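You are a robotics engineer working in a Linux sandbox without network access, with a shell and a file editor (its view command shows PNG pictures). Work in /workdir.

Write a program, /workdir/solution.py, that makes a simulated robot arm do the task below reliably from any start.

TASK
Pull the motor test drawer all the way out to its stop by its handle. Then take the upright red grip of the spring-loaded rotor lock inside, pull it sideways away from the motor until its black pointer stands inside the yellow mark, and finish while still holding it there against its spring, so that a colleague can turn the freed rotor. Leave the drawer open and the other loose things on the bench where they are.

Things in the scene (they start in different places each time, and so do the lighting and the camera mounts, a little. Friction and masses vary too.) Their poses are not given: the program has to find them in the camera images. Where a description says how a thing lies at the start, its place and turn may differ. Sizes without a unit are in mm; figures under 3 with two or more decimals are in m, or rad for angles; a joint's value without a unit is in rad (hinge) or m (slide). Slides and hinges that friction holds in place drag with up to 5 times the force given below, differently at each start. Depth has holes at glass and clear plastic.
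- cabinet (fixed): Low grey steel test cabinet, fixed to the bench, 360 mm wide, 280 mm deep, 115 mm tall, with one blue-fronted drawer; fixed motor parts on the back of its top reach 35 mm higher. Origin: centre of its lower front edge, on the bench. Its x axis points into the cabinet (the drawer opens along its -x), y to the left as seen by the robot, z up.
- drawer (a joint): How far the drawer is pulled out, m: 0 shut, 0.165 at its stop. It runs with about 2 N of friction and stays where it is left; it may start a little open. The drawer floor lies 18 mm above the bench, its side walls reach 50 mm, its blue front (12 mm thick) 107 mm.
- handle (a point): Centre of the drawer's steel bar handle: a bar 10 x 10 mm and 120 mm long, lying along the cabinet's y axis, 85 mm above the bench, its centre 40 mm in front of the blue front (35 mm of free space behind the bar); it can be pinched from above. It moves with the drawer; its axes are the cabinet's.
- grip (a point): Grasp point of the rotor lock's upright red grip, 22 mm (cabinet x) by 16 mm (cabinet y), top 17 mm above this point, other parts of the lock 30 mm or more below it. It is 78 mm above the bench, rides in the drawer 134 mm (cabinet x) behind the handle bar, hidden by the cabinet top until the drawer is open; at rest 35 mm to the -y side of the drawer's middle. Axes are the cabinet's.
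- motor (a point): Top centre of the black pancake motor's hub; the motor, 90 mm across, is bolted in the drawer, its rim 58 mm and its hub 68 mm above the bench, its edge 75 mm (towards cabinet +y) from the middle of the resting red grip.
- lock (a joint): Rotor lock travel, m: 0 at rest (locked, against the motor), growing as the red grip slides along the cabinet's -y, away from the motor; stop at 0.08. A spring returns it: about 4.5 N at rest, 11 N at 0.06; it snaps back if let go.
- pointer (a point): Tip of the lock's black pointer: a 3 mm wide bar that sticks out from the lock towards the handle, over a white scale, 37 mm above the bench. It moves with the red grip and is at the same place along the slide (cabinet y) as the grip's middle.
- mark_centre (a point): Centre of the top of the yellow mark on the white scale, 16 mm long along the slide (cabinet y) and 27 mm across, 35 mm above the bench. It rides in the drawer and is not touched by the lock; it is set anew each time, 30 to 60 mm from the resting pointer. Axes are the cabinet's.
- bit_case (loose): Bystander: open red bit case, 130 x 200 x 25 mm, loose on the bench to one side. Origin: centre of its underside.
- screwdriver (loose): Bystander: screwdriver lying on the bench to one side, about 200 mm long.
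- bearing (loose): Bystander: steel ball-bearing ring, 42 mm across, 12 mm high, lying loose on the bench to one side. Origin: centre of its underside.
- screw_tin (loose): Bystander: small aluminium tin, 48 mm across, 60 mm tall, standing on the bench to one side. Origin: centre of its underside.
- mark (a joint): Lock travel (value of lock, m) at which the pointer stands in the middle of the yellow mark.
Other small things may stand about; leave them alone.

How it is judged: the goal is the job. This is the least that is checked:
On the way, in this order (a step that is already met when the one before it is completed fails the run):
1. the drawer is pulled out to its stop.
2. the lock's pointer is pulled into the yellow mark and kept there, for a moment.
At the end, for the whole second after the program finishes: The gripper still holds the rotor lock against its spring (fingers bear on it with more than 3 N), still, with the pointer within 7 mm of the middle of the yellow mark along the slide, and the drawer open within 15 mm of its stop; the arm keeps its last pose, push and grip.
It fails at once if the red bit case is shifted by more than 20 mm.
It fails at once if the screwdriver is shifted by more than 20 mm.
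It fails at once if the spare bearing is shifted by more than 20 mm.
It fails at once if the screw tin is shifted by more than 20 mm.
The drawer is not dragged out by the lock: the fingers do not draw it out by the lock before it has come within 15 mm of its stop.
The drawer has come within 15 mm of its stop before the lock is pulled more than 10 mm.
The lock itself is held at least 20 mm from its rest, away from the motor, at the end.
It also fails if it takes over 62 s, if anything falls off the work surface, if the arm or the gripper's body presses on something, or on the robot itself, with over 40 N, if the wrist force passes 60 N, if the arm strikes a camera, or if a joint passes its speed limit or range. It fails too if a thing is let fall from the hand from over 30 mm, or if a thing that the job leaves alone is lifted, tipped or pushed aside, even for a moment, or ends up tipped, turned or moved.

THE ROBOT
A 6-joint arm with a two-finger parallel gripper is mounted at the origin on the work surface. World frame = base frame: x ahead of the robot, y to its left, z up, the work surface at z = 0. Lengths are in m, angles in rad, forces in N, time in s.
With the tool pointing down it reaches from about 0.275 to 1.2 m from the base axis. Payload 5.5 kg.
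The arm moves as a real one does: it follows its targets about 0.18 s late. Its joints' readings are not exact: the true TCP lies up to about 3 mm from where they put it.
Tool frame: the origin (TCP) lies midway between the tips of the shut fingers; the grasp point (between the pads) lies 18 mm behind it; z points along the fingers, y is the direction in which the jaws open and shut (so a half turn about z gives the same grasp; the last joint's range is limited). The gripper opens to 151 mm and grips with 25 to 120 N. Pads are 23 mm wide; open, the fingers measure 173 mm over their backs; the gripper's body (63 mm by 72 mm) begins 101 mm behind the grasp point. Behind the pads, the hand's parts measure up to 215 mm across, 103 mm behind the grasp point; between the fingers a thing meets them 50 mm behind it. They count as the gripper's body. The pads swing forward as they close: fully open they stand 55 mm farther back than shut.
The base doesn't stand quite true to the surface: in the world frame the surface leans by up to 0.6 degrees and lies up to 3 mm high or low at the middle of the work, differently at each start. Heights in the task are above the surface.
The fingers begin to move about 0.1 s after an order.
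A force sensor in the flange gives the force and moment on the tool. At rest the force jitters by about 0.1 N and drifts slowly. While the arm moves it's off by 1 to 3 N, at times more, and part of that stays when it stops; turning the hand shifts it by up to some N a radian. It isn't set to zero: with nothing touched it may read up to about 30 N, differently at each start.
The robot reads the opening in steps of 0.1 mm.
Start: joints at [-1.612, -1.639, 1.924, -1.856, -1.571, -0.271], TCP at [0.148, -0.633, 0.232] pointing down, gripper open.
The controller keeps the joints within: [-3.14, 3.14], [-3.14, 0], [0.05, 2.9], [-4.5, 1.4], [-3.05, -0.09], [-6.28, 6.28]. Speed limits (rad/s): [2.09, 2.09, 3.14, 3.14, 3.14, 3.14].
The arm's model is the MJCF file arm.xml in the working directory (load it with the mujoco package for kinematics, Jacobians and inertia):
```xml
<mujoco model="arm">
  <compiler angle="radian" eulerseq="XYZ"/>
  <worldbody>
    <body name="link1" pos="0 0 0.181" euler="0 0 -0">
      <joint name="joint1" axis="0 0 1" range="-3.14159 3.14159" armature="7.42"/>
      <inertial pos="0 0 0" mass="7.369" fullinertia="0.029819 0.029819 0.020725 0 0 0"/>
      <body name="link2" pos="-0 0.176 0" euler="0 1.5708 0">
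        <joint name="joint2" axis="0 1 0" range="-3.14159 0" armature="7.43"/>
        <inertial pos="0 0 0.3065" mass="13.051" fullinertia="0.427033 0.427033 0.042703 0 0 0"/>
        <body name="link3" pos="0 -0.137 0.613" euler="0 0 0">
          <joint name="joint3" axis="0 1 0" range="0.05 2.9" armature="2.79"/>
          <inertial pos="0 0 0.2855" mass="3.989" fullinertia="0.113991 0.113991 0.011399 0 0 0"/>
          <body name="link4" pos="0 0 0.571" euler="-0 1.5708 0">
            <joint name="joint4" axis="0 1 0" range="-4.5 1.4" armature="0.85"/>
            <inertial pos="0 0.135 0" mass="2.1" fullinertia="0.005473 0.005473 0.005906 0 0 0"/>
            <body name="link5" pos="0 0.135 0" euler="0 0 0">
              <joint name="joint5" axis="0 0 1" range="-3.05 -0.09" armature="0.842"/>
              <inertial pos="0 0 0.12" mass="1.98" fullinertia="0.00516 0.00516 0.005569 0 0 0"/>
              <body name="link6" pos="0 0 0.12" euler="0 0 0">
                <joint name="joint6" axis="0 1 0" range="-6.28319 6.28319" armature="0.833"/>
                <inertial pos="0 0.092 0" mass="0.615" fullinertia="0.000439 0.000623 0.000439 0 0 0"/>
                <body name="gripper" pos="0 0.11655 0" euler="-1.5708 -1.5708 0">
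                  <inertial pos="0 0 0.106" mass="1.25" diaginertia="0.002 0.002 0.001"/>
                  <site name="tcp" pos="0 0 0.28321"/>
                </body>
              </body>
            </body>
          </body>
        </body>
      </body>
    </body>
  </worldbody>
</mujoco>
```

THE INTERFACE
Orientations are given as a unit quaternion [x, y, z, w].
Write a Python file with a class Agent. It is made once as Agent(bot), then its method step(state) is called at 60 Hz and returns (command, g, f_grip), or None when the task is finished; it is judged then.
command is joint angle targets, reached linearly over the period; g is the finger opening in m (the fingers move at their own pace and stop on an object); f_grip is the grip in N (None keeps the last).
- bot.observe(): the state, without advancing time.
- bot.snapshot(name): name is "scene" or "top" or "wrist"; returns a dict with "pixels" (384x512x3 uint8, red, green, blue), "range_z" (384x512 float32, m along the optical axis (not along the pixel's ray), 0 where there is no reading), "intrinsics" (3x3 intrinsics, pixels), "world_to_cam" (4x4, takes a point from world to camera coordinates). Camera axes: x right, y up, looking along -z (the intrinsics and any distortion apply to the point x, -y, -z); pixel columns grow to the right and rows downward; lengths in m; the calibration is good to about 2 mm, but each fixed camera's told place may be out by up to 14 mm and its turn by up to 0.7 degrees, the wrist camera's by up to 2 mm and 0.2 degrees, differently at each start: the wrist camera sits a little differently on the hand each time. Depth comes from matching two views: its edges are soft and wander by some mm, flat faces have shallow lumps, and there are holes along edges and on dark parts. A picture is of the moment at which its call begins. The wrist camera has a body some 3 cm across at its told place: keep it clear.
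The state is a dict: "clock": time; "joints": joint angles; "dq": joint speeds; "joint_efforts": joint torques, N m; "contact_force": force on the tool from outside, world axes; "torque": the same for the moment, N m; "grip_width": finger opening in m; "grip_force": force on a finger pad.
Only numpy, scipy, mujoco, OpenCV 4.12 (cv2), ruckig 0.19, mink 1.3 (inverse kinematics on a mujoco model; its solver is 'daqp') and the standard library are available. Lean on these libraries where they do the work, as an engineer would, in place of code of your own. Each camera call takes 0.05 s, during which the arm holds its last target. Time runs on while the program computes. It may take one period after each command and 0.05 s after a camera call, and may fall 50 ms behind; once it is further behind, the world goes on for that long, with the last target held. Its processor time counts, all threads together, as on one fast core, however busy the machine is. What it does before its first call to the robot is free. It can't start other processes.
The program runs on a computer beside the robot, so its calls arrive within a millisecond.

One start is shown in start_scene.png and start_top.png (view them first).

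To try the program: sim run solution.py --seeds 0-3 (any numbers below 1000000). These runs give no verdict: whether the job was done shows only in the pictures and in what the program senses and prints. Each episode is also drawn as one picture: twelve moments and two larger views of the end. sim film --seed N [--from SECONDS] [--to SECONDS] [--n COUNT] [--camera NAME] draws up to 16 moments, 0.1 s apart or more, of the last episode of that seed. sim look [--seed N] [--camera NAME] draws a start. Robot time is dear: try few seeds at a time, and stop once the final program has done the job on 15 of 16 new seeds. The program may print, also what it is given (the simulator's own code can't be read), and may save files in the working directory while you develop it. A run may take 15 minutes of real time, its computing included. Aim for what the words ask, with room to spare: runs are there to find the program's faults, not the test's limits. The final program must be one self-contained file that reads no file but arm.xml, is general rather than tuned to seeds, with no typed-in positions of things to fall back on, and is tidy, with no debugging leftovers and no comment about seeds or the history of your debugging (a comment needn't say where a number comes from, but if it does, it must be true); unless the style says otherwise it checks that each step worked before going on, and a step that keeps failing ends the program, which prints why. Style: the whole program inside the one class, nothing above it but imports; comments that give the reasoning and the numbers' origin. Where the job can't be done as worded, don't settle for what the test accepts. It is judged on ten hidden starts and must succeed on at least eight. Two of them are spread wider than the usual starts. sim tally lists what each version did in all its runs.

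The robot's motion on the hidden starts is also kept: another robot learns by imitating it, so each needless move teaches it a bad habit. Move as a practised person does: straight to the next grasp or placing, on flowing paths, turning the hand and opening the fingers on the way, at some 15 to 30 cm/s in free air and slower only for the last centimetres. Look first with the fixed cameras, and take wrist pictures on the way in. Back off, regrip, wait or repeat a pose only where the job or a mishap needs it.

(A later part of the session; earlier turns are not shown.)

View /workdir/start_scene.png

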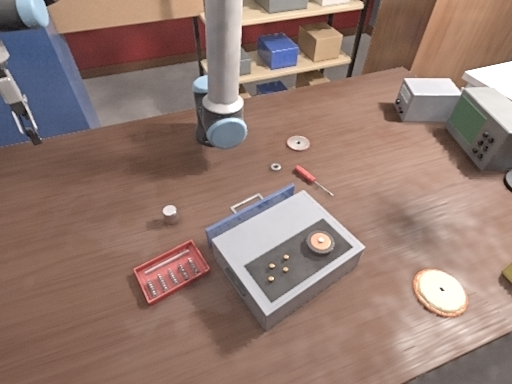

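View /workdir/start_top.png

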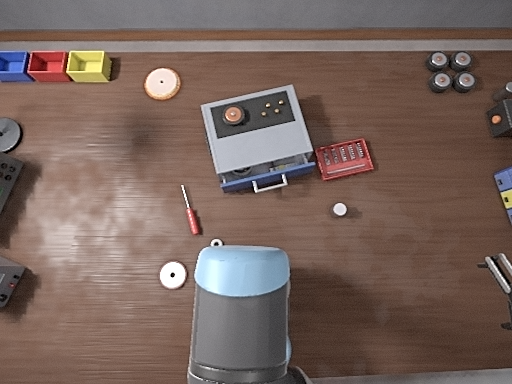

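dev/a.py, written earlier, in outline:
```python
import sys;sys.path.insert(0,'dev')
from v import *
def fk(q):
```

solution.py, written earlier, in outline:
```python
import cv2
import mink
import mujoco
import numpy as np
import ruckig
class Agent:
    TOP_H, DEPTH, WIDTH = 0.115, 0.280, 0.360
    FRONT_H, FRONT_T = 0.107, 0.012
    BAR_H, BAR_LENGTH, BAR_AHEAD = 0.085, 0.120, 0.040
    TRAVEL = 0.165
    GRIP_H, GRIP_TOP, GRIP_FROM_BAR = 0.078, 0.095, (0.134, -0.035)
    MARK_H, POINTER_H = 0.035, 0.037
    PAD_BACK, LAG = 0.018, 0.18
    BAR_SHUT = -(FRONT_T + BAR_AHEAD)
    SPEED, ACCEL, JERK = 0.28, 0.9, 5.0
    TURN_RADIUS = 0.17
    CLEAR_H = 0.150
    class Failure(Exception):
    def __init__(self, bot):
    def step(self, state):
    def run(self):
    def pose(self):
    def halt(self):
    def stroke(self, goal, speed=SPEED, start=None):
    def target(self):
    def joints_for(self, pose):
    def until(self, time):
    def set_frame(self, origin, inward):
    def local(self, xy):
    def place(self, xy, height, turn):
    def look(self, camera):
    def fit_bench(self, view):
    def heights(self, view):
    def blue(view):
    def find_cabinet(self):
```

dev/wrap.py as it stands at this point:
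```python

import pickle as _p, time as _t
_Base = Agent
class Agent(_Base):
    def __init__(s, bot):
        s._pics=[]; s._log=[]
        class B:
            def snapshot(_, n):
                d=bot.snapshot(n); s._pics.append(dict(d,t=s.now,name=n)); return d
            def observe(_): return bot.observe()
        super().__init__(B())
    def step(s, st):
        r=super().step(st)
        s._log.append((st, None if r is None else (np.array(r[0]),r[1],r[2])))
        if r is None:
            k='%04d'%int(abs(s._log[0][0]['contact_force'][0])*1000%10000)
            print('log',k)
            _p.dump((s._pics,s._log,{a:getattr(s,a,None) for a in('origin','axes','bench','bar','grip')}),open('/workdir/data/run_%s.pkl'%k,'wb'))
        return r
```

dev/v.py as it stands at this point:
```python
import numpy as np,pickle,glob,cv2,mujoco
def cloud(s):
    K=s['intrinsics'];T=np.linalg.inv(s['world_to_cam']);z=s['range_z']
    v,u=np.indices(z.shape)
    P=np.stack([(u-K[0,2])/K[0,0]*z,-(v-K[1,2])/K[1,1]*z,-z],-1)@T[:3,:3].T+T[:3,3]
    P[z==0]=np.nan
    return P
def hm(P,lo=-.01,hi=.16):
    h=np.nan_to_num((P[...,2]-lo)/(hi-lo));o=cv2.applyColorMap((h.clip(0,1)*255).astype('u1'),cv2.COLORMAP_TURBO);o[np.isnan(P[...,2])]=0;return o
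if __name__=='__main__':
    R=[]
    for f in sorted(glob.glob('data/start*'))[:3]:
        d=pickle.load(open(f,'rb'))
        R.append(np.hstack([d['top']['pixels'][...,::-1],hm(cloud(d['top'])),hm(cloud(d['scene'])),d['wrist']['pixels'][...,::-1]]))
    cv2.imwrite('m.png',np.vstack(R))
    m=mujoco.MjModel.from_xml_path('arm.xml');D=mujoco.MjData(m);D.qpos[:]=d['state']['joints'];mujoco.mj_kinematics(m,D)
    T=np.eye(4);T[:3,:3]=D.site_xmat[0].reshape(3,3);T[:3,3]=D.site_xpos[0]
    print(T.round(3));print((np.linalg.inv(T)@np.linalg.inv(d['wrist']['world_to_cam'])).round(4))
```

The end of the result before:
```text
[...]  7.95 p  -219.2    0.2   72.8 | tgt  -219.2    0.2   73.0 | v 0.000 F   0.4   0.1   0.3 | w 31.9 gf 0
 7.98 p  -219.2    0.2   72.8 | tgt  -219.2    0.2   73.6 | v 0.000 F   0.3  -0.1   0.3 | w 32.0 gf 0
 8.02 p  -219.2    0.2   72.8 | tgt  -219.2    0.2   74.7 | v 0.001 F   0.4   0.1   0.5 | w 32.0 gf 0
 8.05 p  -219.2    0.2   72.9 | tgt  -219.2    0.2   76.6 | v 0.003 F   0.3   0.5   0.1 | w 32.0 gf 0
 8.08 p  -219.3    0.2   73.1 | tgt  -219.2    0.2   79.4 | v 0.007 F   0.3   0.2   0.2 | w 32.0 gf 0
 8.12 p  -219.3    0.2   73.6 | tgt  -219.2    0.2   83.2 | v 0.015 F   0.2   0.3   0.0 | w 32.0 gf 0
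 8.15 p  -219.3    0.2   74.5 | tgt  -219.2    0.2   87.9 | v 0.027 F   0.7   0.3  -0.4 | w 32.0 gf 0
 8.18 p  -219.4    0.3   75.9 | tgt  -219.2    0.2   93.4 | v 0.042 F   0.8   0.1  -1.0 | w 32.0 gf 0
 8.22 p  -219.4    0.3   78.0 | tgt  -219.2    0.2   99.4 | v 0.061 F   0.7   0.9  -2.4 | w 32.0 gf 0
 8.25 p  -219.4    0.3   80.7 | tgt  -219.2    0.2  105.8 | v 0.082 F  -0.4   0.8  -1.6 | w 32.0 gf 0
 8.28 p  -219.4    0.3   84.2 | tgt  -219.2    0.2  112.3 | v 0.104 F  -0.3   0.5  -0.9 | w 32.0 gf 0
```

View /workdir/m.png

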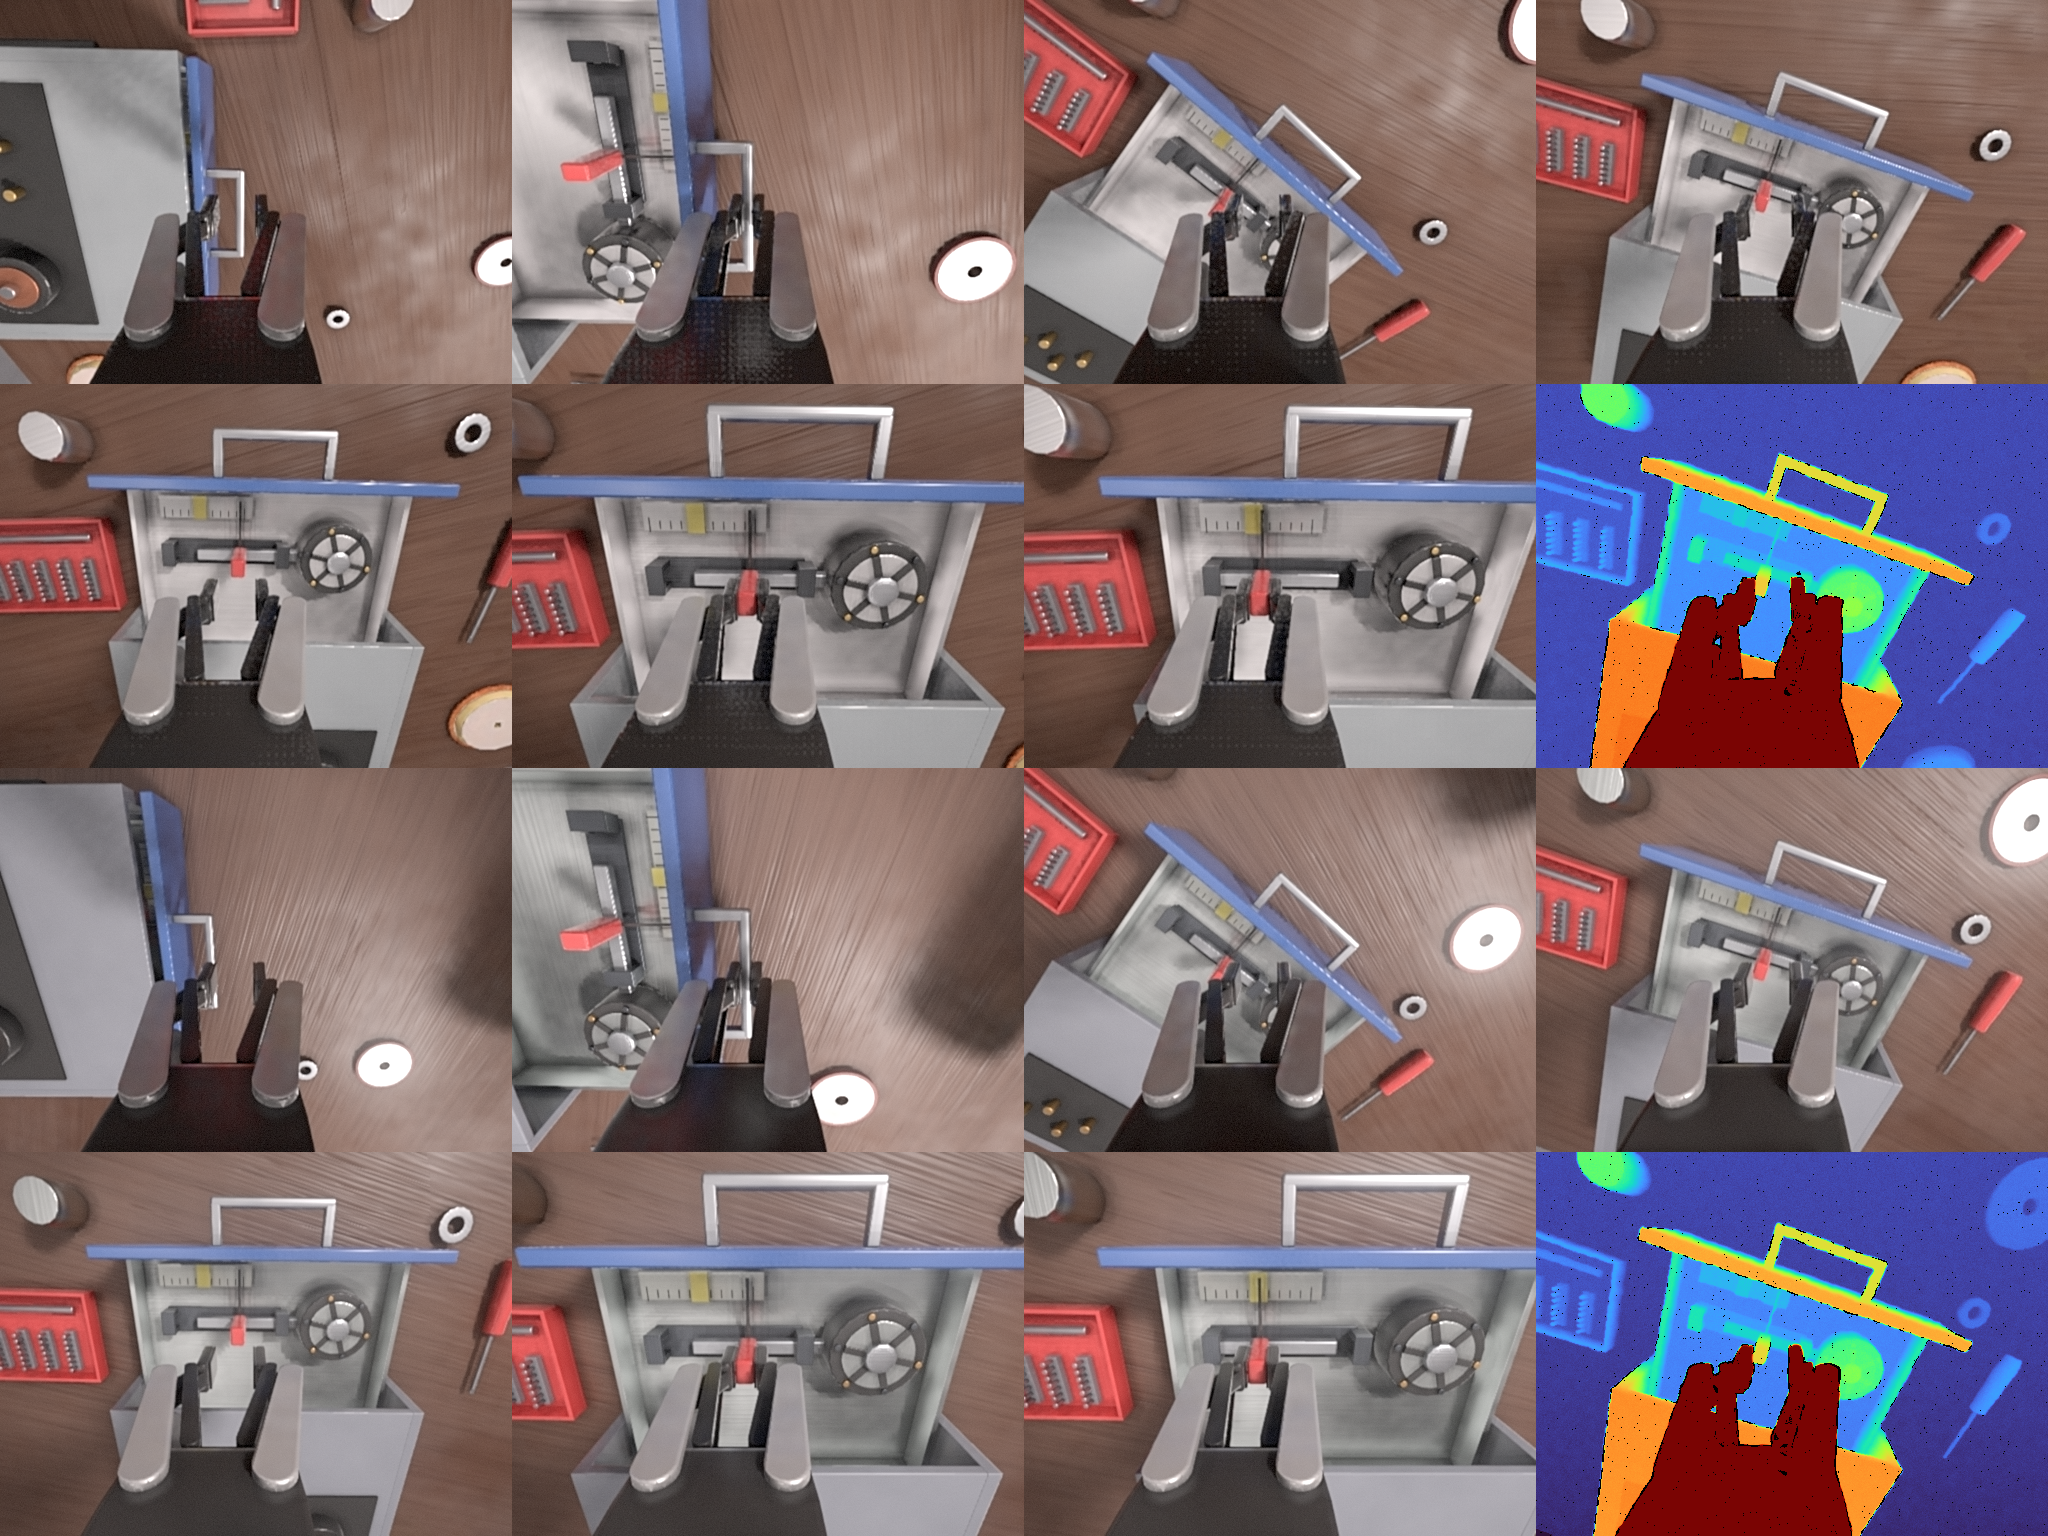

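```bash
cd /workdir; cat > dev/b.py <<'E'
import sys;sys.path.insert(0,'dev');sys.path.insert(0,'.')
from a import *
from solution import Agent
class B:
    def snapshot(s,n): return s.p
b=B();A=Agent(b);R=[]
np.set_printoptions(precision=4,suppress=True)
def edge(p):
    b.p=p;v=A.look('wrist');A.fit_bench(v);h=A.heights(v);xy=v['points'][...,:2]
    top=np.median(h[abs(h-.115)<.005])
    lid=abs(h-top)<.0025; low=(h<top-.005).astype('u1')
    k=lid&(cv2.dilate(low,np.ones((5,5),'u1'))>0)&(cv2.erode(cv2.morphologyEx(lid.astype('u1'),cv2.MORPH_CLOSE,np.ones((3,3),'u1')),np.ones((3,3),'u1'))==0)&(cv2.dilate((h>.15).astype('u1'),np.ones((11,11),'u1'))==0)
    L=A.local(xy[k]);L=L[(abs(L[:,0])<.035)&(abs(L[:,1])<.14)].astype('f4')
    dx,dy,x,y=cv2.fitLine(L,cv2.DIST_WELSCH,.002,1e-4,1e-4).ravel()
    print('  edge',len(L),'top %.4f ang %.2f x %.4f'%(top,np.degrees(np.arctan(-dx/dy)),x-y*dx/dy),np.percentile(L[:,1],[0,100]),A.bench)
for k in('4192','1010'):
    pics,log,S=pickle.load(open(f'data/run_{k}.pkl','rb'));A.__dict__.update(S)
    print(k);edge(pics[1])
    for i in (2,4,5,6,7):
        b.p=pics[i];v=A.look('wrist');h=A.heights(v);xy=v['points'][...,:2]
        L=A.local(xy[A.blue(v)&(abs(h-.107)<.003)]).astype('f4');dx,dy,x,y=cv2.fitLine(L,cv2.DIST_L2,.002,1e-4,1e-4).ravel()
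        hs=v['hsv'];red=((hs[...,0]<8)|(hs[...,0]>170))&(hs[...,1]>100);G=A.local(xy[red&(abs(h-.095)<.004)])
        print(i,'front ang %.2f x %.4f'%(np.degrees(np.arctan(-dx/dy)),x),'grip',len(G),np.median(G,0),np.percentile(G,[3,97],axis=0).mean(0),np.median(hs[red&(abs(h-.095)<.004)],0))
        if i>5:
            xs=np.arange(-.17,-.07,.00025);ys=np.arange(-.13,0,.00025);X,Y=np.meshgrid(xs,ys,indexing='ij')
            W=A.origin+np.dstack([X,Y])@A.axes.T;P=np.dstack([W,W@A.bench[:2]+A.bench[2]+.036]);T=pics[i]['world_to_cam'];C=P@T[:3,:3].T+T[:3,3];K=pics[i]['intrinsics']
            im=cv2.remap(pics[i]['pixels'],(K[0,0]*C[...,0]/-C[...,2]+K[0,2]).astype('f4'),(K[1,1]*C[...,1]/C[...,2]+K[1,2]).astype('f4'),cv2.INTER_LINEAR)
            R.append(im[...,::-1]);H=cv2.cvtColor(im,cv2.COLOR_RGB2HSV);m=(H[...,0]>20)&(H[...,0]<40)&(H[...,1]>70);print('  yellow',np.median(H[m],0),np.percentile(X[m],[1,99]),np.percentile(Y[m],[1,99]))
    for f in glob.glob('data/p1*'):
        pp,lg=pickle.load(open(f,'rb'))
        if abs(lg[-1][1][1]-A.origin[1])<.05:
            for p in pp[2:6]:edge(p)
cv2.imwrite('m.png',np.vstack([np.hstack(R[:2]),np.hstack(R[2:])]))
E
python dev/b.py
```

View /workdir/m.png

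```text
4192
  edge 111 top 0.1151 ang -0.99 x -0.0017 [-0.1398 -0.0262] [0.0002 0.0003 0.0031]
2 front ang -0.93 x -0.1768 grip 476 [-0.0898 -0.0352] [-0.0886 -0.035 ] [  0. 139. 250.]
4 front ang -0.92 x -0.1736 grip 172 [-0.0885 -0.0343] [-0.0869 -0.0346] [  0.  139.  213.5]
5 front ang -0.95 x -0.1726 grip 186 [-0.0871 -0.0339] [-0.0867 -0.034 ] [  0. 142. 215.]
6 front ang -0.92 x -0.1723 grip 496 [-0.0868 -0.0336] [-0.086  -0.0331] [  0. 142. 178.]
  yellow [ 24. 108. 155.] [-0.156  -0.1302] [-0.0905 -0.0742]
7 front ang -0.93 x -0.1723 grip 497 [-0.0873 -0.0759] [-0.0863 -0.0758] [  0. 141. 178.]
  yellow [ 23. 112. 147.] [-0.1555 -0.1297] [-0.0912 -0.0755]
  edge 8 top 0.1149 ang 1.53 x -0.0077 [-0.1388 -0.1295] [-0.0006  0.0008  0.0034]
  edge 67 top 0.1149 ang -0.90 x -0.0022 [-0.1389 -0.0584] [0.0002 0.0002 0.0031]
  edge 137 top 0.1151 ang -1.01 x -0.0020 [-0.1397 -0.0068] [0.0005 0.0004 0.0028]
  edge 155 top 0.1151 ang -0.89 x -0.0021 [-0.1398  0.0017] [0.001  0.0001 0.0027]
1010
  edge 144 top 0.1147 ang -0.03 x -0.0004 [-0.1399  0.0027] [-0.0092 -0.0049  0.006 ]
2 front ang -0.18 x -0.1732 grip 456 [-0.0868 -0.0364] [-0.086 -0.036] [  0. 134. 253.]
4 front ang -0.32 x -0.1722 grip 188 [-0.0867 -0.0366] [-0.0862 -0.0364] [  0. 136. 235.]
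5 front ang -0.33 x -0.1718 grip 210 [-0.0861 -0.0366] [-0.0858 -0.0366] [  0. 131. 235.]
6 front ang -0.32 x -0.1715 grip 444 [-0.0863 -0.0358] [-0.0856 -0.0357] [  0. 135. 189.]
  yellow [ 24.  98. 174.] [-0.1542 -0.13  ] [-0.0882 -0.0717]
7 front ang -0.34 x -0.1716 grip 442 [-0.0862 -0.0793] [-0.0855 -0.0795] [  0.  133.5 184. ]
  yellow [ 24.  87. 159.] [-0.1545 -0.1302] [-0.088  -0.0737]
  edge 146 top 0.1144 ang -0.28 x -0.0012 [-0.1393  0.0562] [-0.0099 -0.0047  0.0063]
  edge 127 top 0.1147 ang -0.42 x -0.0000 [-0.1393  0.0012] [-0.0095 -0.0048  0.0061]
  edge 173 top 0.1148 ang -0.15 x 0.0001 [-0.1388  0.0275] [-0.0088 -0.005   0.0059]
  edge 199 top 0.1148 ang -0.31 x 0.0005 [-0.1386  0.0416] [-0.0085 -0.005   0.0058]
```

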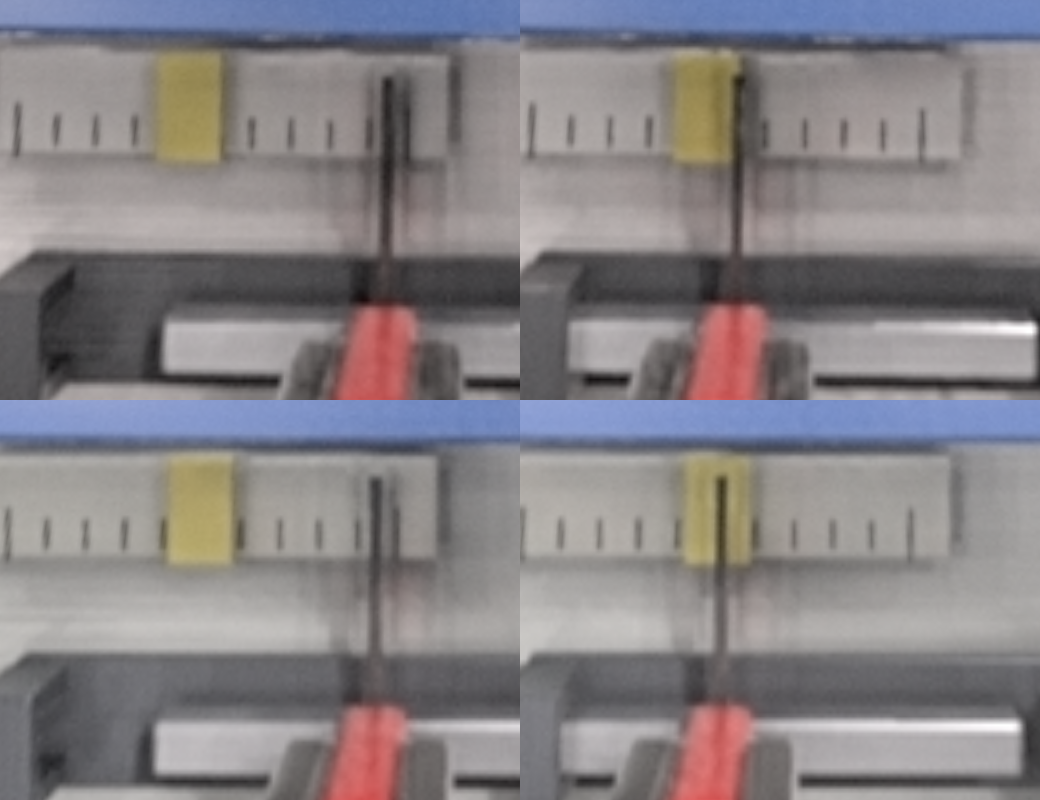

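```bash
cd /workdir; cat > solution.py <<'E'
import cv2
import mink
import mujoco
import numpy as np
import ruckig


class Agent:
    """Pulls the test drawer out to its stop, then holds the rotor lock at the yellow mark.

    The job is one generator, resumed once per control period. The hand always points down,
    so a pose is (x, y, z, heading). Its target is a sum of jerk-limited straight strokes;
    letting them overlap in time rounds the corners and blends in corrections without a stop.
    Places are planned in the cabinet's frame (x inwards, y to the left), heights above the
    bench. Units are m, rad, s and N.
    """

    # Sizes from the task description.
    LID_H, LID_DEPTH, LID_WIDTH = 0.115, 0.280, 0.360
    BAR_H, BAR_SIDE, BAR_LENGTH = 0.085, 0.010, 0.120
    BAR_SHUT_X = -(0.012 + 0.040)          # blue front's thickness, then the bar's stand-off
    BAR_STOP_X = BAR_SHUT_X - 0.165        # the drawer's travel
    GRIP_H, GRIP_TOP_H, GRIP_SIDE = 0.078, 0.095, 0.016
    GRIP_FROM_BAR = (0.134, -0.035)
    LOCK_TRAVEL, MARK_LENGTH = 0.080, 0.016
    SCALE_H = 0.036                        # between the mark (35 mm) and the pointer (37 mm)
    PAD_BACK = 0.018                       # grasp point behind the TCP

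    # The wrist camera is on the tool's +x side. Jaws across the bar put it over the lock's
    # side of the drawer; jaws along the slide put it over the scale, and a pad, not friction,
    # then carries the spring's pull.
    BAR_TURN, GRIP_TURN = -np.pi / 2, np.pi
    # Both openings leave 11 mm or more at each pad. At the bar the 11 mm thick rear finger
    # then also stays 13 mm off the blue front.
    BAR_OPENING, GRIP_OPENING = 0.032, 0.040
    # Pinching the bar 3 mm ahead of the grasp point keeps the knuckles clear of the lid.
    BAR_TCP_H, GRIP_TCP_H = BAR_H - PAD_BACK + 0.003, GRIP_H - PAD_BACK
    SQUEEZE = 30.0                         # about three times the drawer's drag or the spring
    CLEAR_H = 0.145                        # fingertips 30 mm above the lid
    VIEW_H = 0.205                         # from here the bar shows beyond the fingertips

    # Free air, last stretch to a grasp or a pull on the drawer, pull on the lock, feeling for the stop.
    SPEED, NEAR_SPEED, LOCK_SPEED, CREEP_SPEED = 0.28, 0.16, 0.08, 0.011
    ACCEL, JERK = 0.9, 5.0
    TURN_RADIUS = 0.15                     # paces turns: SPEED gives 1.9 rad/s, the limit is 3.14
    SETTLE = 0.4                           # a little over twice the arm's 0.18 s lag

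    # The arm was measured at about 12 N/mm, so giving way at 0.2 mm/s per N unloads it in
    # 0.4 s, slowly enough for its lag. The dead band is the sensor's error while moving.
    GIVE, DEAD_BAND = 0.0002, 3.0
    BUMP_FORCE, JAM_FORCE = 15.0, 35.0     # well under the 40 N and 60 N limits
    POINTER_TOLERANCE = 0.002              # the mark reaches 8 mm to either side
    TRIES = 3

    class Mishap(Exception):
        """A step did not work; the message says why."""

    def __init__(self, bot):
        self.bot = bot
        model = mujoco.MjModel.from_xml_path("arm.xml")
        self.commanded, self.sensed = mink.Configuration(model), mink.Configuration(model)
        self.tcp_task = mink.FrameTask("tcp", "site", position_cost=1.0, orientation_cost=1.0)
        self.opening = self.BAR_OPENING
        self.now = 0.0
        self.job = self.run()

    def step(self, state):
        self.state, self.period, self.now = state, state["clock"] - self.now, state["clock"]
        try:
            next(self.job)
        except StopIteration:
            return None
        except self.Mishap as why:
            print(f"Giving up: {why}.")
            return None
        return self.joints_for(self.target()), self.opening, self.SQUEEZE

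    # ---------------------------------------------------------------- the job

    def run(self):
        self.commanded.update(self.state["joints"])
        self.halt()
        self.find_cabinet()
        yield
        yield from self.attempt(self.open_drawer, self.VIEW_H)
        yield from self.attempt(self.take_lock, self.CLEAR_H)
        yield from self.pull_lock()

    def attempt(self, action, retreat_height):
        """Does a step; after a mishap lets go, rises for a fresh look and does it again."""
        for tries_left in reversed(range(self.TRIES)):
            try:
                return (yield from action())
            except self.Mishap as why:
                if not tries_left:
                    raise
                print(f"Trying again: {why}.")
            self.halt()
            yield from self.release()
            above = self.goal.copy()
            above[2] = self.bench @ [*above[:2], 1] + retreat_height
            yield from self.until(self.stroke(above) + self.SETTLE)

    def open_drawer(self):
        # The fixed cameras may be 25 mm out, so the hand first curves down only to a safe
        # height, and the wrist picture taken in that curve steers the rest of the descent.
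        arrival = self.stroke(self.place(self.bar, self.VIEW_H, self.BAR_TURN))
        safe = self.place(self.bar, self.CLEAR_H, self.BAR_TURN)
        self.stroke(safe, self.NEAR_SPEED, arrival - 0.4)
        yield from self.until(arrival - 0.05)
        self.measure_handle(self.look("wrist"))
        yield
        self.stroke(self.place(self.bar, self.CLEAR_H, self.BAR_TURN))
        end = self.stroke(self.place(self.bar, self.BAR_TCP_H, self.BAR_TURN), self.NEAR_SPEED)
        yield from self.descend(end, "handle")
        yield from self.pinch(self.BAR_SIDE, "handle")
        yield from self.pull_drawer()

    def pull_drawer(self):
        # Vision gives the stop to about 2 mm: the pull fades into a creep 6 mm before it, and
        # the stop is felt as a 6 N step over the last half second's drag.
        self.bar = self.local(self.pose()[:2])
        near = (min(self.BAR_STOP_X + 0.006, self.bar[0]), self.bar[1])
        beyond = (self.BAR_STOP_X - 0.012, self.bar[1])
        end = self.stroke(self.place(near, self.BAR_TCP_H, self.BAR_TURN), self.NEAR_SPEED)
        end = self.stroke(self.place(beyond, self.BAR_TCP_H, self.BAR_TURN), self.CREEP_SPEED, end - 0.3)
        drags = []
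        while self.now < end + self.SETTLE:
            self.bar = self.local(self.pose()[:2])
            force = self.force()
            drags.append(force[0])
            self.check_hold(self.BAR_SIDE, "handle")
            if self.bar[0] < self.BAR_STOP_X + 0.006 and force[0] > np.median(drags[-30:]) + 6.0:
                self.halt()
                return
            if np.linalg.norm(force) > self.JAM_FORCE:
                raise self.Mishap("the drawer jams")
            self.give_way((0, 1, 1))
            yield
        raise self.Mishap("the drawer's stop was not felt")

    def take_lock(self):
        # The camera already looks into the drawer: find the grip while the fingers open.
        yield from self.release()
        self.measure_grip(self.look("wrist"))
        yield
        # 1.5 mm towards the free side, so that closing does not press the lock into its rest.
        spot = self.grip - [0, 0.0015]
        above = self.goal.copy()
        above[2] = self.bench @ [*above[:2], 1] + self.CLEAR_H
        # One arch: the crossing begins once the fingertips pass the top of the blue front.
        crossing = self.stroke(above) - 0.35
        end = self.stroke(self.place(spot, self.CLEAR_H, self.GRIP_TURN), start=crossing)
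        yield from self.until(end - 0.4)
        self.opening = self.GRIP_OPENING
        end = self.stroke(self.place(spot, self.GRIP_TCP_H, self.GRIP_TURN), self.NEAR_SPEED)
        yield from self.descend(end, "red grip")
        yield from self.pinch(self.GRIP_SIDE, "red grip")

    def pull_lock(self):
        """Moves the lock by the gap seen between pointer and mark, until a picture shows none."""
        gap = yield from self.read_gap()
        for _ in range(self.TRIES):
            # Against the spring (up to 11 N) the arm and fingers fall about 1 mm short of a
            # pull from rest; a later touch-up hardly changes that load.
            shift = gap - (0.001 if gap < -0.02 else 0.0)
            end = self.stroke(self.goal + [*self.axes[:, 1] * shift, 0, 0], self.LOCK_SPEED)
            while self.now < end + self.SETTLE:
                self.check_hold(self.GRIP_SIDE, "red grip")
                if np.linalg.norm(self.force()) > self.JAM_FORCE:
                    raise self.Mishap("the lock jams")
                if self.now < end:
                    self.give_way((1, 0, 1))
                yield
            gap = yield from self.read_gap()
            if abs(gap) < self.POINTER_TOLERANCE:
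                # The held grip rides in the drawer, so its place tells how far that is open.
                short = self.local(self.pose()[:2])[0] - self.GRIP_FROM_BAR[0] - self.BAR_STOP_X
                if short > 0.010:
                    raise self.Mishap("the drawer has slid back from its stop")
                print(f"Holding the lock, pointer {abs(gap) * 1000:.1f} mm from the middle of the mark.")
                return
        raise self.Mishap(f"the pointer stays {abs(gap) * 1000:.0f} mm from the middle of the mark")

    def read_gap(self):
        for _ in range(self.TRIES):
            gap = self.measure_gap(self.look("wrist"))
            yield
            if gap is not None:
                return gap
        raise self.Mishap("the pointer and the yellow mark cannot be made out")

    # ---------------------------------------------------------------- touch

    def descend(self, end, name):
        """Waits out a descent, watching for a finger landing on something."""
        self.force_zero = self.state["contact_force"]
        while self.now < end:
            if self.force()[2] > self.BUMP_FORCE:
                raise self.Mishap(f"the hand bumped on the way down to the {name}")
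            yield

    def pinch(self, width, name):
        # The fingers need about 0.25 s to arrive, in which the lagging arm comes to rest.
        # Turning the hand shifts the force reading, so it is zeroed before they touch.
        self.opening, ordered, idle = 0.0, self.now, []
        while self.state["grip_force"] < 0.8 * self.SQUEEZE and self.now < ordered + 1.0:
            if self.now < ordered + 0.15:
                idle.append(self.state["contact_force"])
            yield
        self.force_zero = np.median(idle, axis=0)
        self.check_hold(width, name)

    def check_hold(self, width, name):
        # Squeezed, the opening reads up to 3 mm under the thing's size.
        if abs(self.state["grip_width"] - width + 0.001) > 0.005:
            raise self.Mishap(f"the fingers do not have the {name}")

    def release(self):
        self.opening = max(self.opening, self.BAR_OPENING)
        deadline = self.now + 1.0
        while self.state["grip_force"] > 1.0 and self.now < deadline:
            yield

    def force(self):
        """Contact force on the hand, in the cabinet's axes."""
        force = self.state["contact_force"] - self.force_zero
        return np.r_[force[:2] @ self.axes, force[2]]

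    def give_way(self, free_axes):
        """Lets a slide guide the hand across its travel, so that small aiming errors do not load it."""
        force = self.force() * free_axes
        shift = (force - np.clip(force, -self.DEAD_BAND, self.DEAD_BAND)) * self.GIVE * self.period
        self.goal[:3] += [*self.axes @ shift[:2], shift[2]]

    # ---------------------------------------------------------------- motion

    def pose(self):
        self.sensed.update(self.state["joints"])
        tool = self.sensed.get_transform_frame_to_world("tcp", "site")
        return np.r_[tool.translation(), tool.rotation().compute_yaw_radians()]

    def halt(self):
        self.goal, self.strokes = self.pose(), []

    def stroke(self, goal, speed=SPEED, start=0.0):
        """Adds a straight move from the last goal to this one; returns the time at which it ends."""
        shift = goal - self.goal
        shift[3] = (shift[3] + np.pi) % (2 * np.pi) - np.pi
        length = max(np.linalg.norm(shift[:3]), abs(shift[3]) * self.TURN_RADIUS, 1e-4)
        wish, profile = ruckig.InputParameter(1), ruckig.Trajectory(1)
        wish.target_position, wish.max_velocity = [length], [speed]
        wish.max_acceleration, wish.max_jerk = [self.ACCEL], [self.JERK]
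        ruckig.Ruckig(1).calculate(wish, profile)
        start = max(start, self.now)
        self.strokes.append((start, profile, length, shift))
        self.goal = self.goal + shift
        return start + profile.duration

    def target(self):
        """The goal, less what each stroke still has to go."""
        pose = self.goal.copy()
        for start, profile, length, shift in self.strokes:
            done = profile.at_time(min(max(self.now - start, 0.0), profile.duration))[0][0]
            pose -= shift * (1 - done / length)
        return pose

    def joints_for(self, pose):
        down = mink.SO3.from_rpy_radians(np.pi, 0.0, pose[3])
        self.tcp_task.set_target(mink.SE3.from_rotation_and_translation(down, pose[:3]))
        for _ in range(2):                 # Newton steps from the last period's solution
            move = mink.solve_ik(self.commanded, [self.tcp_task], 1.0, "daqp", damping=1e-8)
            self.commanded.integrate_inplace(move, 1.0)
        return self.commanded.q

    def until(self, time):
        while self.now < time:
            yield

    # ---------------------------------------------------------------- the cabinet's frame

    def set_frame(self, origin, inward):
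        self.origin, self.axes = origin, np.array([[inward[0], -inward[1]], [inward[1], inward[0]]])

    def local(self, world_xy):
        return (world_xy - self.origin) @ self.axes

    def world(self, xy, height):
        ground = self.origin + xy @ self.axes.T
        z = ground @ self.bench[:2] + self.bench[2] + height
        return np.concatenate([ground, z[..., None]], axis=-1)

    def place(self, xy, height, turn):
        heading = np.arctan2(self.axes[1, 0], self.axes[0, 0]) + turn
        return np.r_[self.world(np.array(xy), height), heading]

    # ---------------------------------------------------------------- vision

    def look(self, camera):
        """A picture with each pixel's world point added (NaN where there is no depth)."""
        view = dict(self.bot.snapshot(camera))
        (fx, _, cx), (_, fy, cy), _ = view["intrinsics"].tolist()
        to_world = np.linalg.inv(view["world_to_cam"]).astype(np.float32)
        depth = np.where(view["range_z"] > 0, view["range_z"], np.nan)
        rows, cols = np.indices(depth.shape, np.float32)
        seen = np.dstack([(cols - cx) / fx * depth, (cy - rows) / fy * depth, -depth])
        view["points"] = seen @ to_world[:3, :3].T + to_world[:3, 3]
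        return view

    def fit_bench(self, view):
        """Fits z = a x + b y + c to the bench, narrowing the band until only bench is left in it."""
        points = view["points"][::5, ::5].reshape(-1, 3).astype(float)
        points = points[np.abs(points[:, 2]) < 0.05]
        design = np.c_[points[:, :2], np.ones(len(points))]
        self.bench = np.array([0, 0, np.median(points[:, 2])])
        for band in (0.02, 0.008, 0.004):
            near = np.abs(design @ self.bench - points[:, 2]) < band
            self.bench = np.linalg.lstsq(design[near], points[near, 2], rcond=None)[0]

    def heights(self, view):
        return view["points"] @ np.r_[-self.bench[:2], 1] - self.bench[2]

    @staticmethod
    def morph(mask, operation, pixels):
        return cv2.morphologyEx(mask.astype(np.uint8), operation, np.ones((pixels, pixels), np.uint8)) > 0

    def find_cabinet(self):
        """Rough frame and handle place from a fixed camera: the lid is a slab of known size."""
        for camera in ("top", "scene") * self.TRIES:
            view = self.look(camera)
            self.fit_bench(view)
            h, xy = self.heights(view), view["points"][..., :2]
            high = (h > self.LID_H - 0.015) & (h < self.LID_H + 0.050)    # with the motor parts on it
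            slabs = self.morph(self.morph(high, cv2.MORPH_CLOSE, 2), cv2.MORPH_OPEN, 7)
            count, labels = cv2.connectedComponents(slabs.astype(np.uint8))
            for label in range(1, count):
                centre, (deep, wide), angle = cv2.minAreaRect(xy[(labels == label) & high])
                if deep > wide:
                    deep, wide, angle = wide, deep, angle + 90
                # The blue front may merge with the lid and make it look deeper, so the origin
                # is reckoned from the back edge. The drawer faces the robot.
                if not -0.02 < deep - self.LID_DEPTH < 0.06 or abs(wide - self.LID_WIDTH) > 0.03:
                    continue
                inward = np.array([np.cos(np.radians(angle)), np.sin(np.radians(angle))])
                inward *= np.sign(inward @ centre)
                self.set_frame(centre + inward * (deep / 2 - self.LID_DEPTH), inward)
                # The bar is the foremost thing at its height before the middle of the front.
                x, y = self.local(xy[np.abs(h - self.BAR_H) < 0.02]).T
                ahead = x[(np.abs(y) < 0.045) & (x < -0.03) & (x > self.BAR_STOP_X - 0.03)]
                if len(ahead) >= 15:
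                    self.bar = np.array([np.percentile(ahead, 15), 0.0])
                    return
        raise self.Mishap("the fixed cameras do not show the cabinet and its handle")

    def measure_handle(self, view):
        """Exact frame from the lid's front edge, and the bar's place in it, from a wrist picture."""
        self.fit_bench(view)
        h, xy = self.heights(view), view["points"][..., :2]
        # Depth is smeared along the hand's outline, so a margin round the hand is left out.
        free = ~self.morph(h > self.CLEAR_H, cv2.MORPH_DILATE, 11)

        # The edge is the lid's outline where something lower lies beside it: 5 mm lower
        # includes the top of the blue front, 8 mm below the lid.
        lid = np.abs(h - self.LID_H) < 0.0025
        inner = self.morph(self.morph(lid, cv2.MORPH_CLOSE, 3), cv2.MORPH_ERODE, 3)
        edge = xy[lid & ~inner & free & self.morph(h < self.LID_H - 0.005, cv2.MORPH_DILATE, 5)]
        edge = edge[(np.abs(self.local(edge)) < [0.045, 0.135]).all(axis=1)]
        if len(edge) < 50:
            raise self.Mishap("the wrist camera does not show the cabinet's front edge")
        dx, dy, *on_edge = cv2.fitLine(edge, cv2.DIST_WELSCH, 0.002, 1e-4, 1e-4).ravel().tolist()
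        inward = np.array([dy, -dx]) * np.sign(self.axes[:, 0] @ [dy, -dx])
        if inward @ self.axes[:, 0] < np.cos(0.1):
            raise self.Mishap("the cameras disagree on how the cabinet is turned")
        self.set_frame(self.origin + inward * ((on_edge - self.origin) @ inward), inward)

        # The blue front has points at the bar's height too; the bar is the foremost strip.
        x, y = self.local(xy[free & (np.abs(h - self.BAR_H - self.BAR_SIDE / 2) < 0.004)]).T
        middle = (np.abs(x - self.bar[0]) < 0.05) & (np.abs(y) < 0.03)
        if middle.sum() < 40:
            raise self.Mishap("the wrist camera does not show the handle")
        bar_x = np.median(x[middle & (x < np.percentile(x[middle], 10) + 1.5 * self.BAR_SIDE)])
        on_bar = (np.abs(x - bar_x) < self.BAR_SIDE) & (np.abs(y) < self.BAR_LENGTH)
        right, left = np.percentile(y[on_bar], [1, 99])
        if not 0.5 < (left - right) / self.BAR_LENGTH < 1.15:
            raise self.Mishap("the thing in front of the drawer is not the size of the handle")
        # The fingers may hide the left end; the right one is on the camera's side.
        self.origin = self.origin + self.axes[:, 1] * (right + self.BAR_LENGTH / 2)
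        self.bar = np.array([bar_x, 0.0])

    def measure_grip(self, view):
        """The middle of the red grip's top, sought where an open drawer must bring it."""
        red, green, blue = view["pixels"].astype(np.float32).transpose(2, 0, 1)
        top = (red > 1.35 * np.maximum(green, blue)) & (np.abs(self.heights(view) - self.GRIP_TOP_H) < 0.004)
        spots = self.local(view["points"][top][:, :2])
        expected = np.add(self.GRIP_FROM_BAR, (self.BAR_STOP_X, 0))
        spots = spots[(np.abs(spots - expected) < 0.035).all(axis=1)]
        if len(spots) < 40:
            raise self.Mishap("the red grip is not to be seen in the drawer")
        self.grip = np.percentile(spots, [3, 97], axis=0).mean(axis=0)

    def measure_gap(self, view):
        """Distance along the slide from the pointer to the middle of the mark, None if unclear.

        Both come from one picture, so camera and arm errors cancel. The pointer is too thin
        and dark for depth, so the colours are resampled on the scale's known plane.
        """
        held = self.local(self.pose()[:2])
        # Wrist pictures show the pointer's tip 64 mm, and the mark 43 to 69 mm, before the grip.
        xs = held[0] - np.arange(0.030, 0.060, 0.001)
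        ys = self.grip[1] + np.arange(-self.LOCK_TRAVEL, 0.015, 0.00025)
        grid = self.world(np.dstack(np.meshgrid(xs, ys, indexing="ij")), self.SCALE_H)
        seen = (grid @ view["world_to_cam"][:3, :3].T + view["world_to_cam"][:3, 3]) * [1, -1, -1]
        pixel = (seen / seen[..., 2:]) @ view["intrinsics"][:2].T
        patch = cv2.remap(view["pixels"], pixel.astype(np.float32), None, cv2.INTER_LINEAR).astype(float)

        # Yellow lacks blue. Measuring from the white scale's own tint cancels the light's colour.
        red, green, blue = patch[xs < held[0] - 0.047].mean(axis=0).T
        yellow = 1 - blue / (np.minimum(red, green) + 1)
        yellow -= np.median(yellow)
        if yellow.max() < 0.1:
            return None
        mark = ys[(yellow > yellow.max() / 2) & (np.abs(ys - ys[yellow.argmax()]) < 1.2 * self.MARK_LENGTH)]

        # The pointer is in line with the held grip and, unlike the ticks, dark all along the patch.
        beside = np.abs(ys - held[1]) < 0.008
        if not beside.any() or abs(np.ptp(mark) - self.MARK_LENGTH) > 0.005:
            return None
        light = np.median(patch[..., 0], axis=0)[beside]
        if light.min() > 0.75 * light.max():
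            return None
        pointer = ys[beside][light < light.min() + 0.25 * np.ptp(light)].mean()
        return (mark[0] + mark[-1]) / 2 - pointer
E
cat > dev/wrap.py <<'E'

import pickle as _p
_Base = Agent
class Agent(_Base):
    def __init__(s, bot):
        s._pics=[]; s._log=[]
        class B:
            def snapshot(_, n):
                d=bot.snapshot(n); s._pics.append(dict(d,t=s.now,name=n)); return d
        super().__init__(B())
    def measure_handle(s,v):
        o=s.origin+s.axes@s.bar; a=s.axes.copy(); super().measure_handle(v)
        print('coarse err',((s.origin+s.axes@s.bar-o)*1e3).round(1),'yaw %.1f d %.2f'%(np.degrees(np.arctan2(s.axes[1,0],s.axes[0,0])),np.degrees((a.T@s.axes)[1,0])),'origin',s.origin.round(3),'open %.1f'%((s.BAR_SHUT_X-s.bar[0])*1e3))
    def measure_grip(s,v):
        super().measure_grip(v); print('stop err',((s.bar-[s.BAR_STOP_X,0])*1e3).round(1),'grip err',((s.grip-s.bar-s.GRIP_FROM_BAR)*1e3).round(1))
    def measure_gap(s,v):
        g=super().measure_gap(v); print('gap',g and round(g*1e3,1),'F',s.force().round(1),'w %.1f'%(s.state['grip_width']*1e3)); return g
    def step(s, st):
        r=super().step(st)
        s._log.append((st, None if r is None else (np.array(r[0]),r[1],r[2])))
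        if r is None:
            k='%04d'%int(abs(s._log[0][0]['contact_force'][0])*1000%10000)
            print('log',k)
            _p.dump((s._pics,s._log,{a:getattr(s,a,None) for a in('origin','axes','bench','bar','grip')}),open('/workdir/data/run_%s.pkl'%k,'wb'))
        return r
E
python - <<'E'
import sys,glob,pickle,time;sys.path.insert(0,'.')
from solution import *
class B:
    def snapshot(s,n): return d[s.n]
b=B();a=Agent(b)
for f in sorted(glob.glob('data/start*')):
    d=pickle.load(open(f,'rb'))
    for b.n in('top','scene'):
        try: a.find_cabinet();print(b.n,(a.origin+a.axes@a.bar).round(3),a.bar.round(3),a.axes[1,0].round(3))
        except a.Mishap as e: print(b.n,e)
for k in('4192','1010'):
    pics,log,S=pickle.load(open(f'data/run_{k}.pkl','rb'));b.n='x'
    d={'x':pics[0]};a.find_cabinet();d={'x':pics[1]};t=time.process_time();a.measure_handle(a.look(''));print(a.origin,a.bar,time.process_time()-t)
    d={'x':pics[2]};a.measure_grip(a.look(''));print(a.grip)
    for i in (6,7):
        a.state=[l[0] for l in log if l[0]['clock']==pics[i]['t']][0];d={'x':pics[i]};print(a.measure_gap(a.look('')))
E
```

```text
top [ 0.506 -0.123] [-0.07  0.  ] -0.23
scene [ 0.48  -0.099] [-0.087  0.   ] -0.257
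top [ 0.455 -0.022] [-0.084  0.   ] 0.041
scene [ 0.448 -0.006] [-0.094  0.   ] 0.054
top [0.519 0.202] [-0.059  0.   ] 0.26
scene [0.518 0.187] [-0.076  0.   ] 0.27
top [0.603 0.084] [-0.055  0.   ] -0.3
scene [0.579 0.095] [-0.068  0.   ] -0.29
top [0.498 0.067] [-0.06  0.  ] -0.149
scene [0.489 0.067] [-0.075  0.   ] -0.122
top [0.594 0.017] [-0.084  0.   ] -0.254
scene [0.59  0.028] [-0.092  0.   ] -0.246
[0.64951681 0.07043738] [-0.05772227  0.        ] 0.014145034
[-0.08614474 -0.03568072]
-0.05056730769230773
-0.008125000000000007
Traceback (most recent call last):
  File "<stdin>", line 13, in <module>
  File "/workdir/solution.py", line 380, in measure_handle
    raise self.Mishap("the wrist camera does not show the handle")
solution.Agent.Mishap: the wrist camera does not show the handle
```

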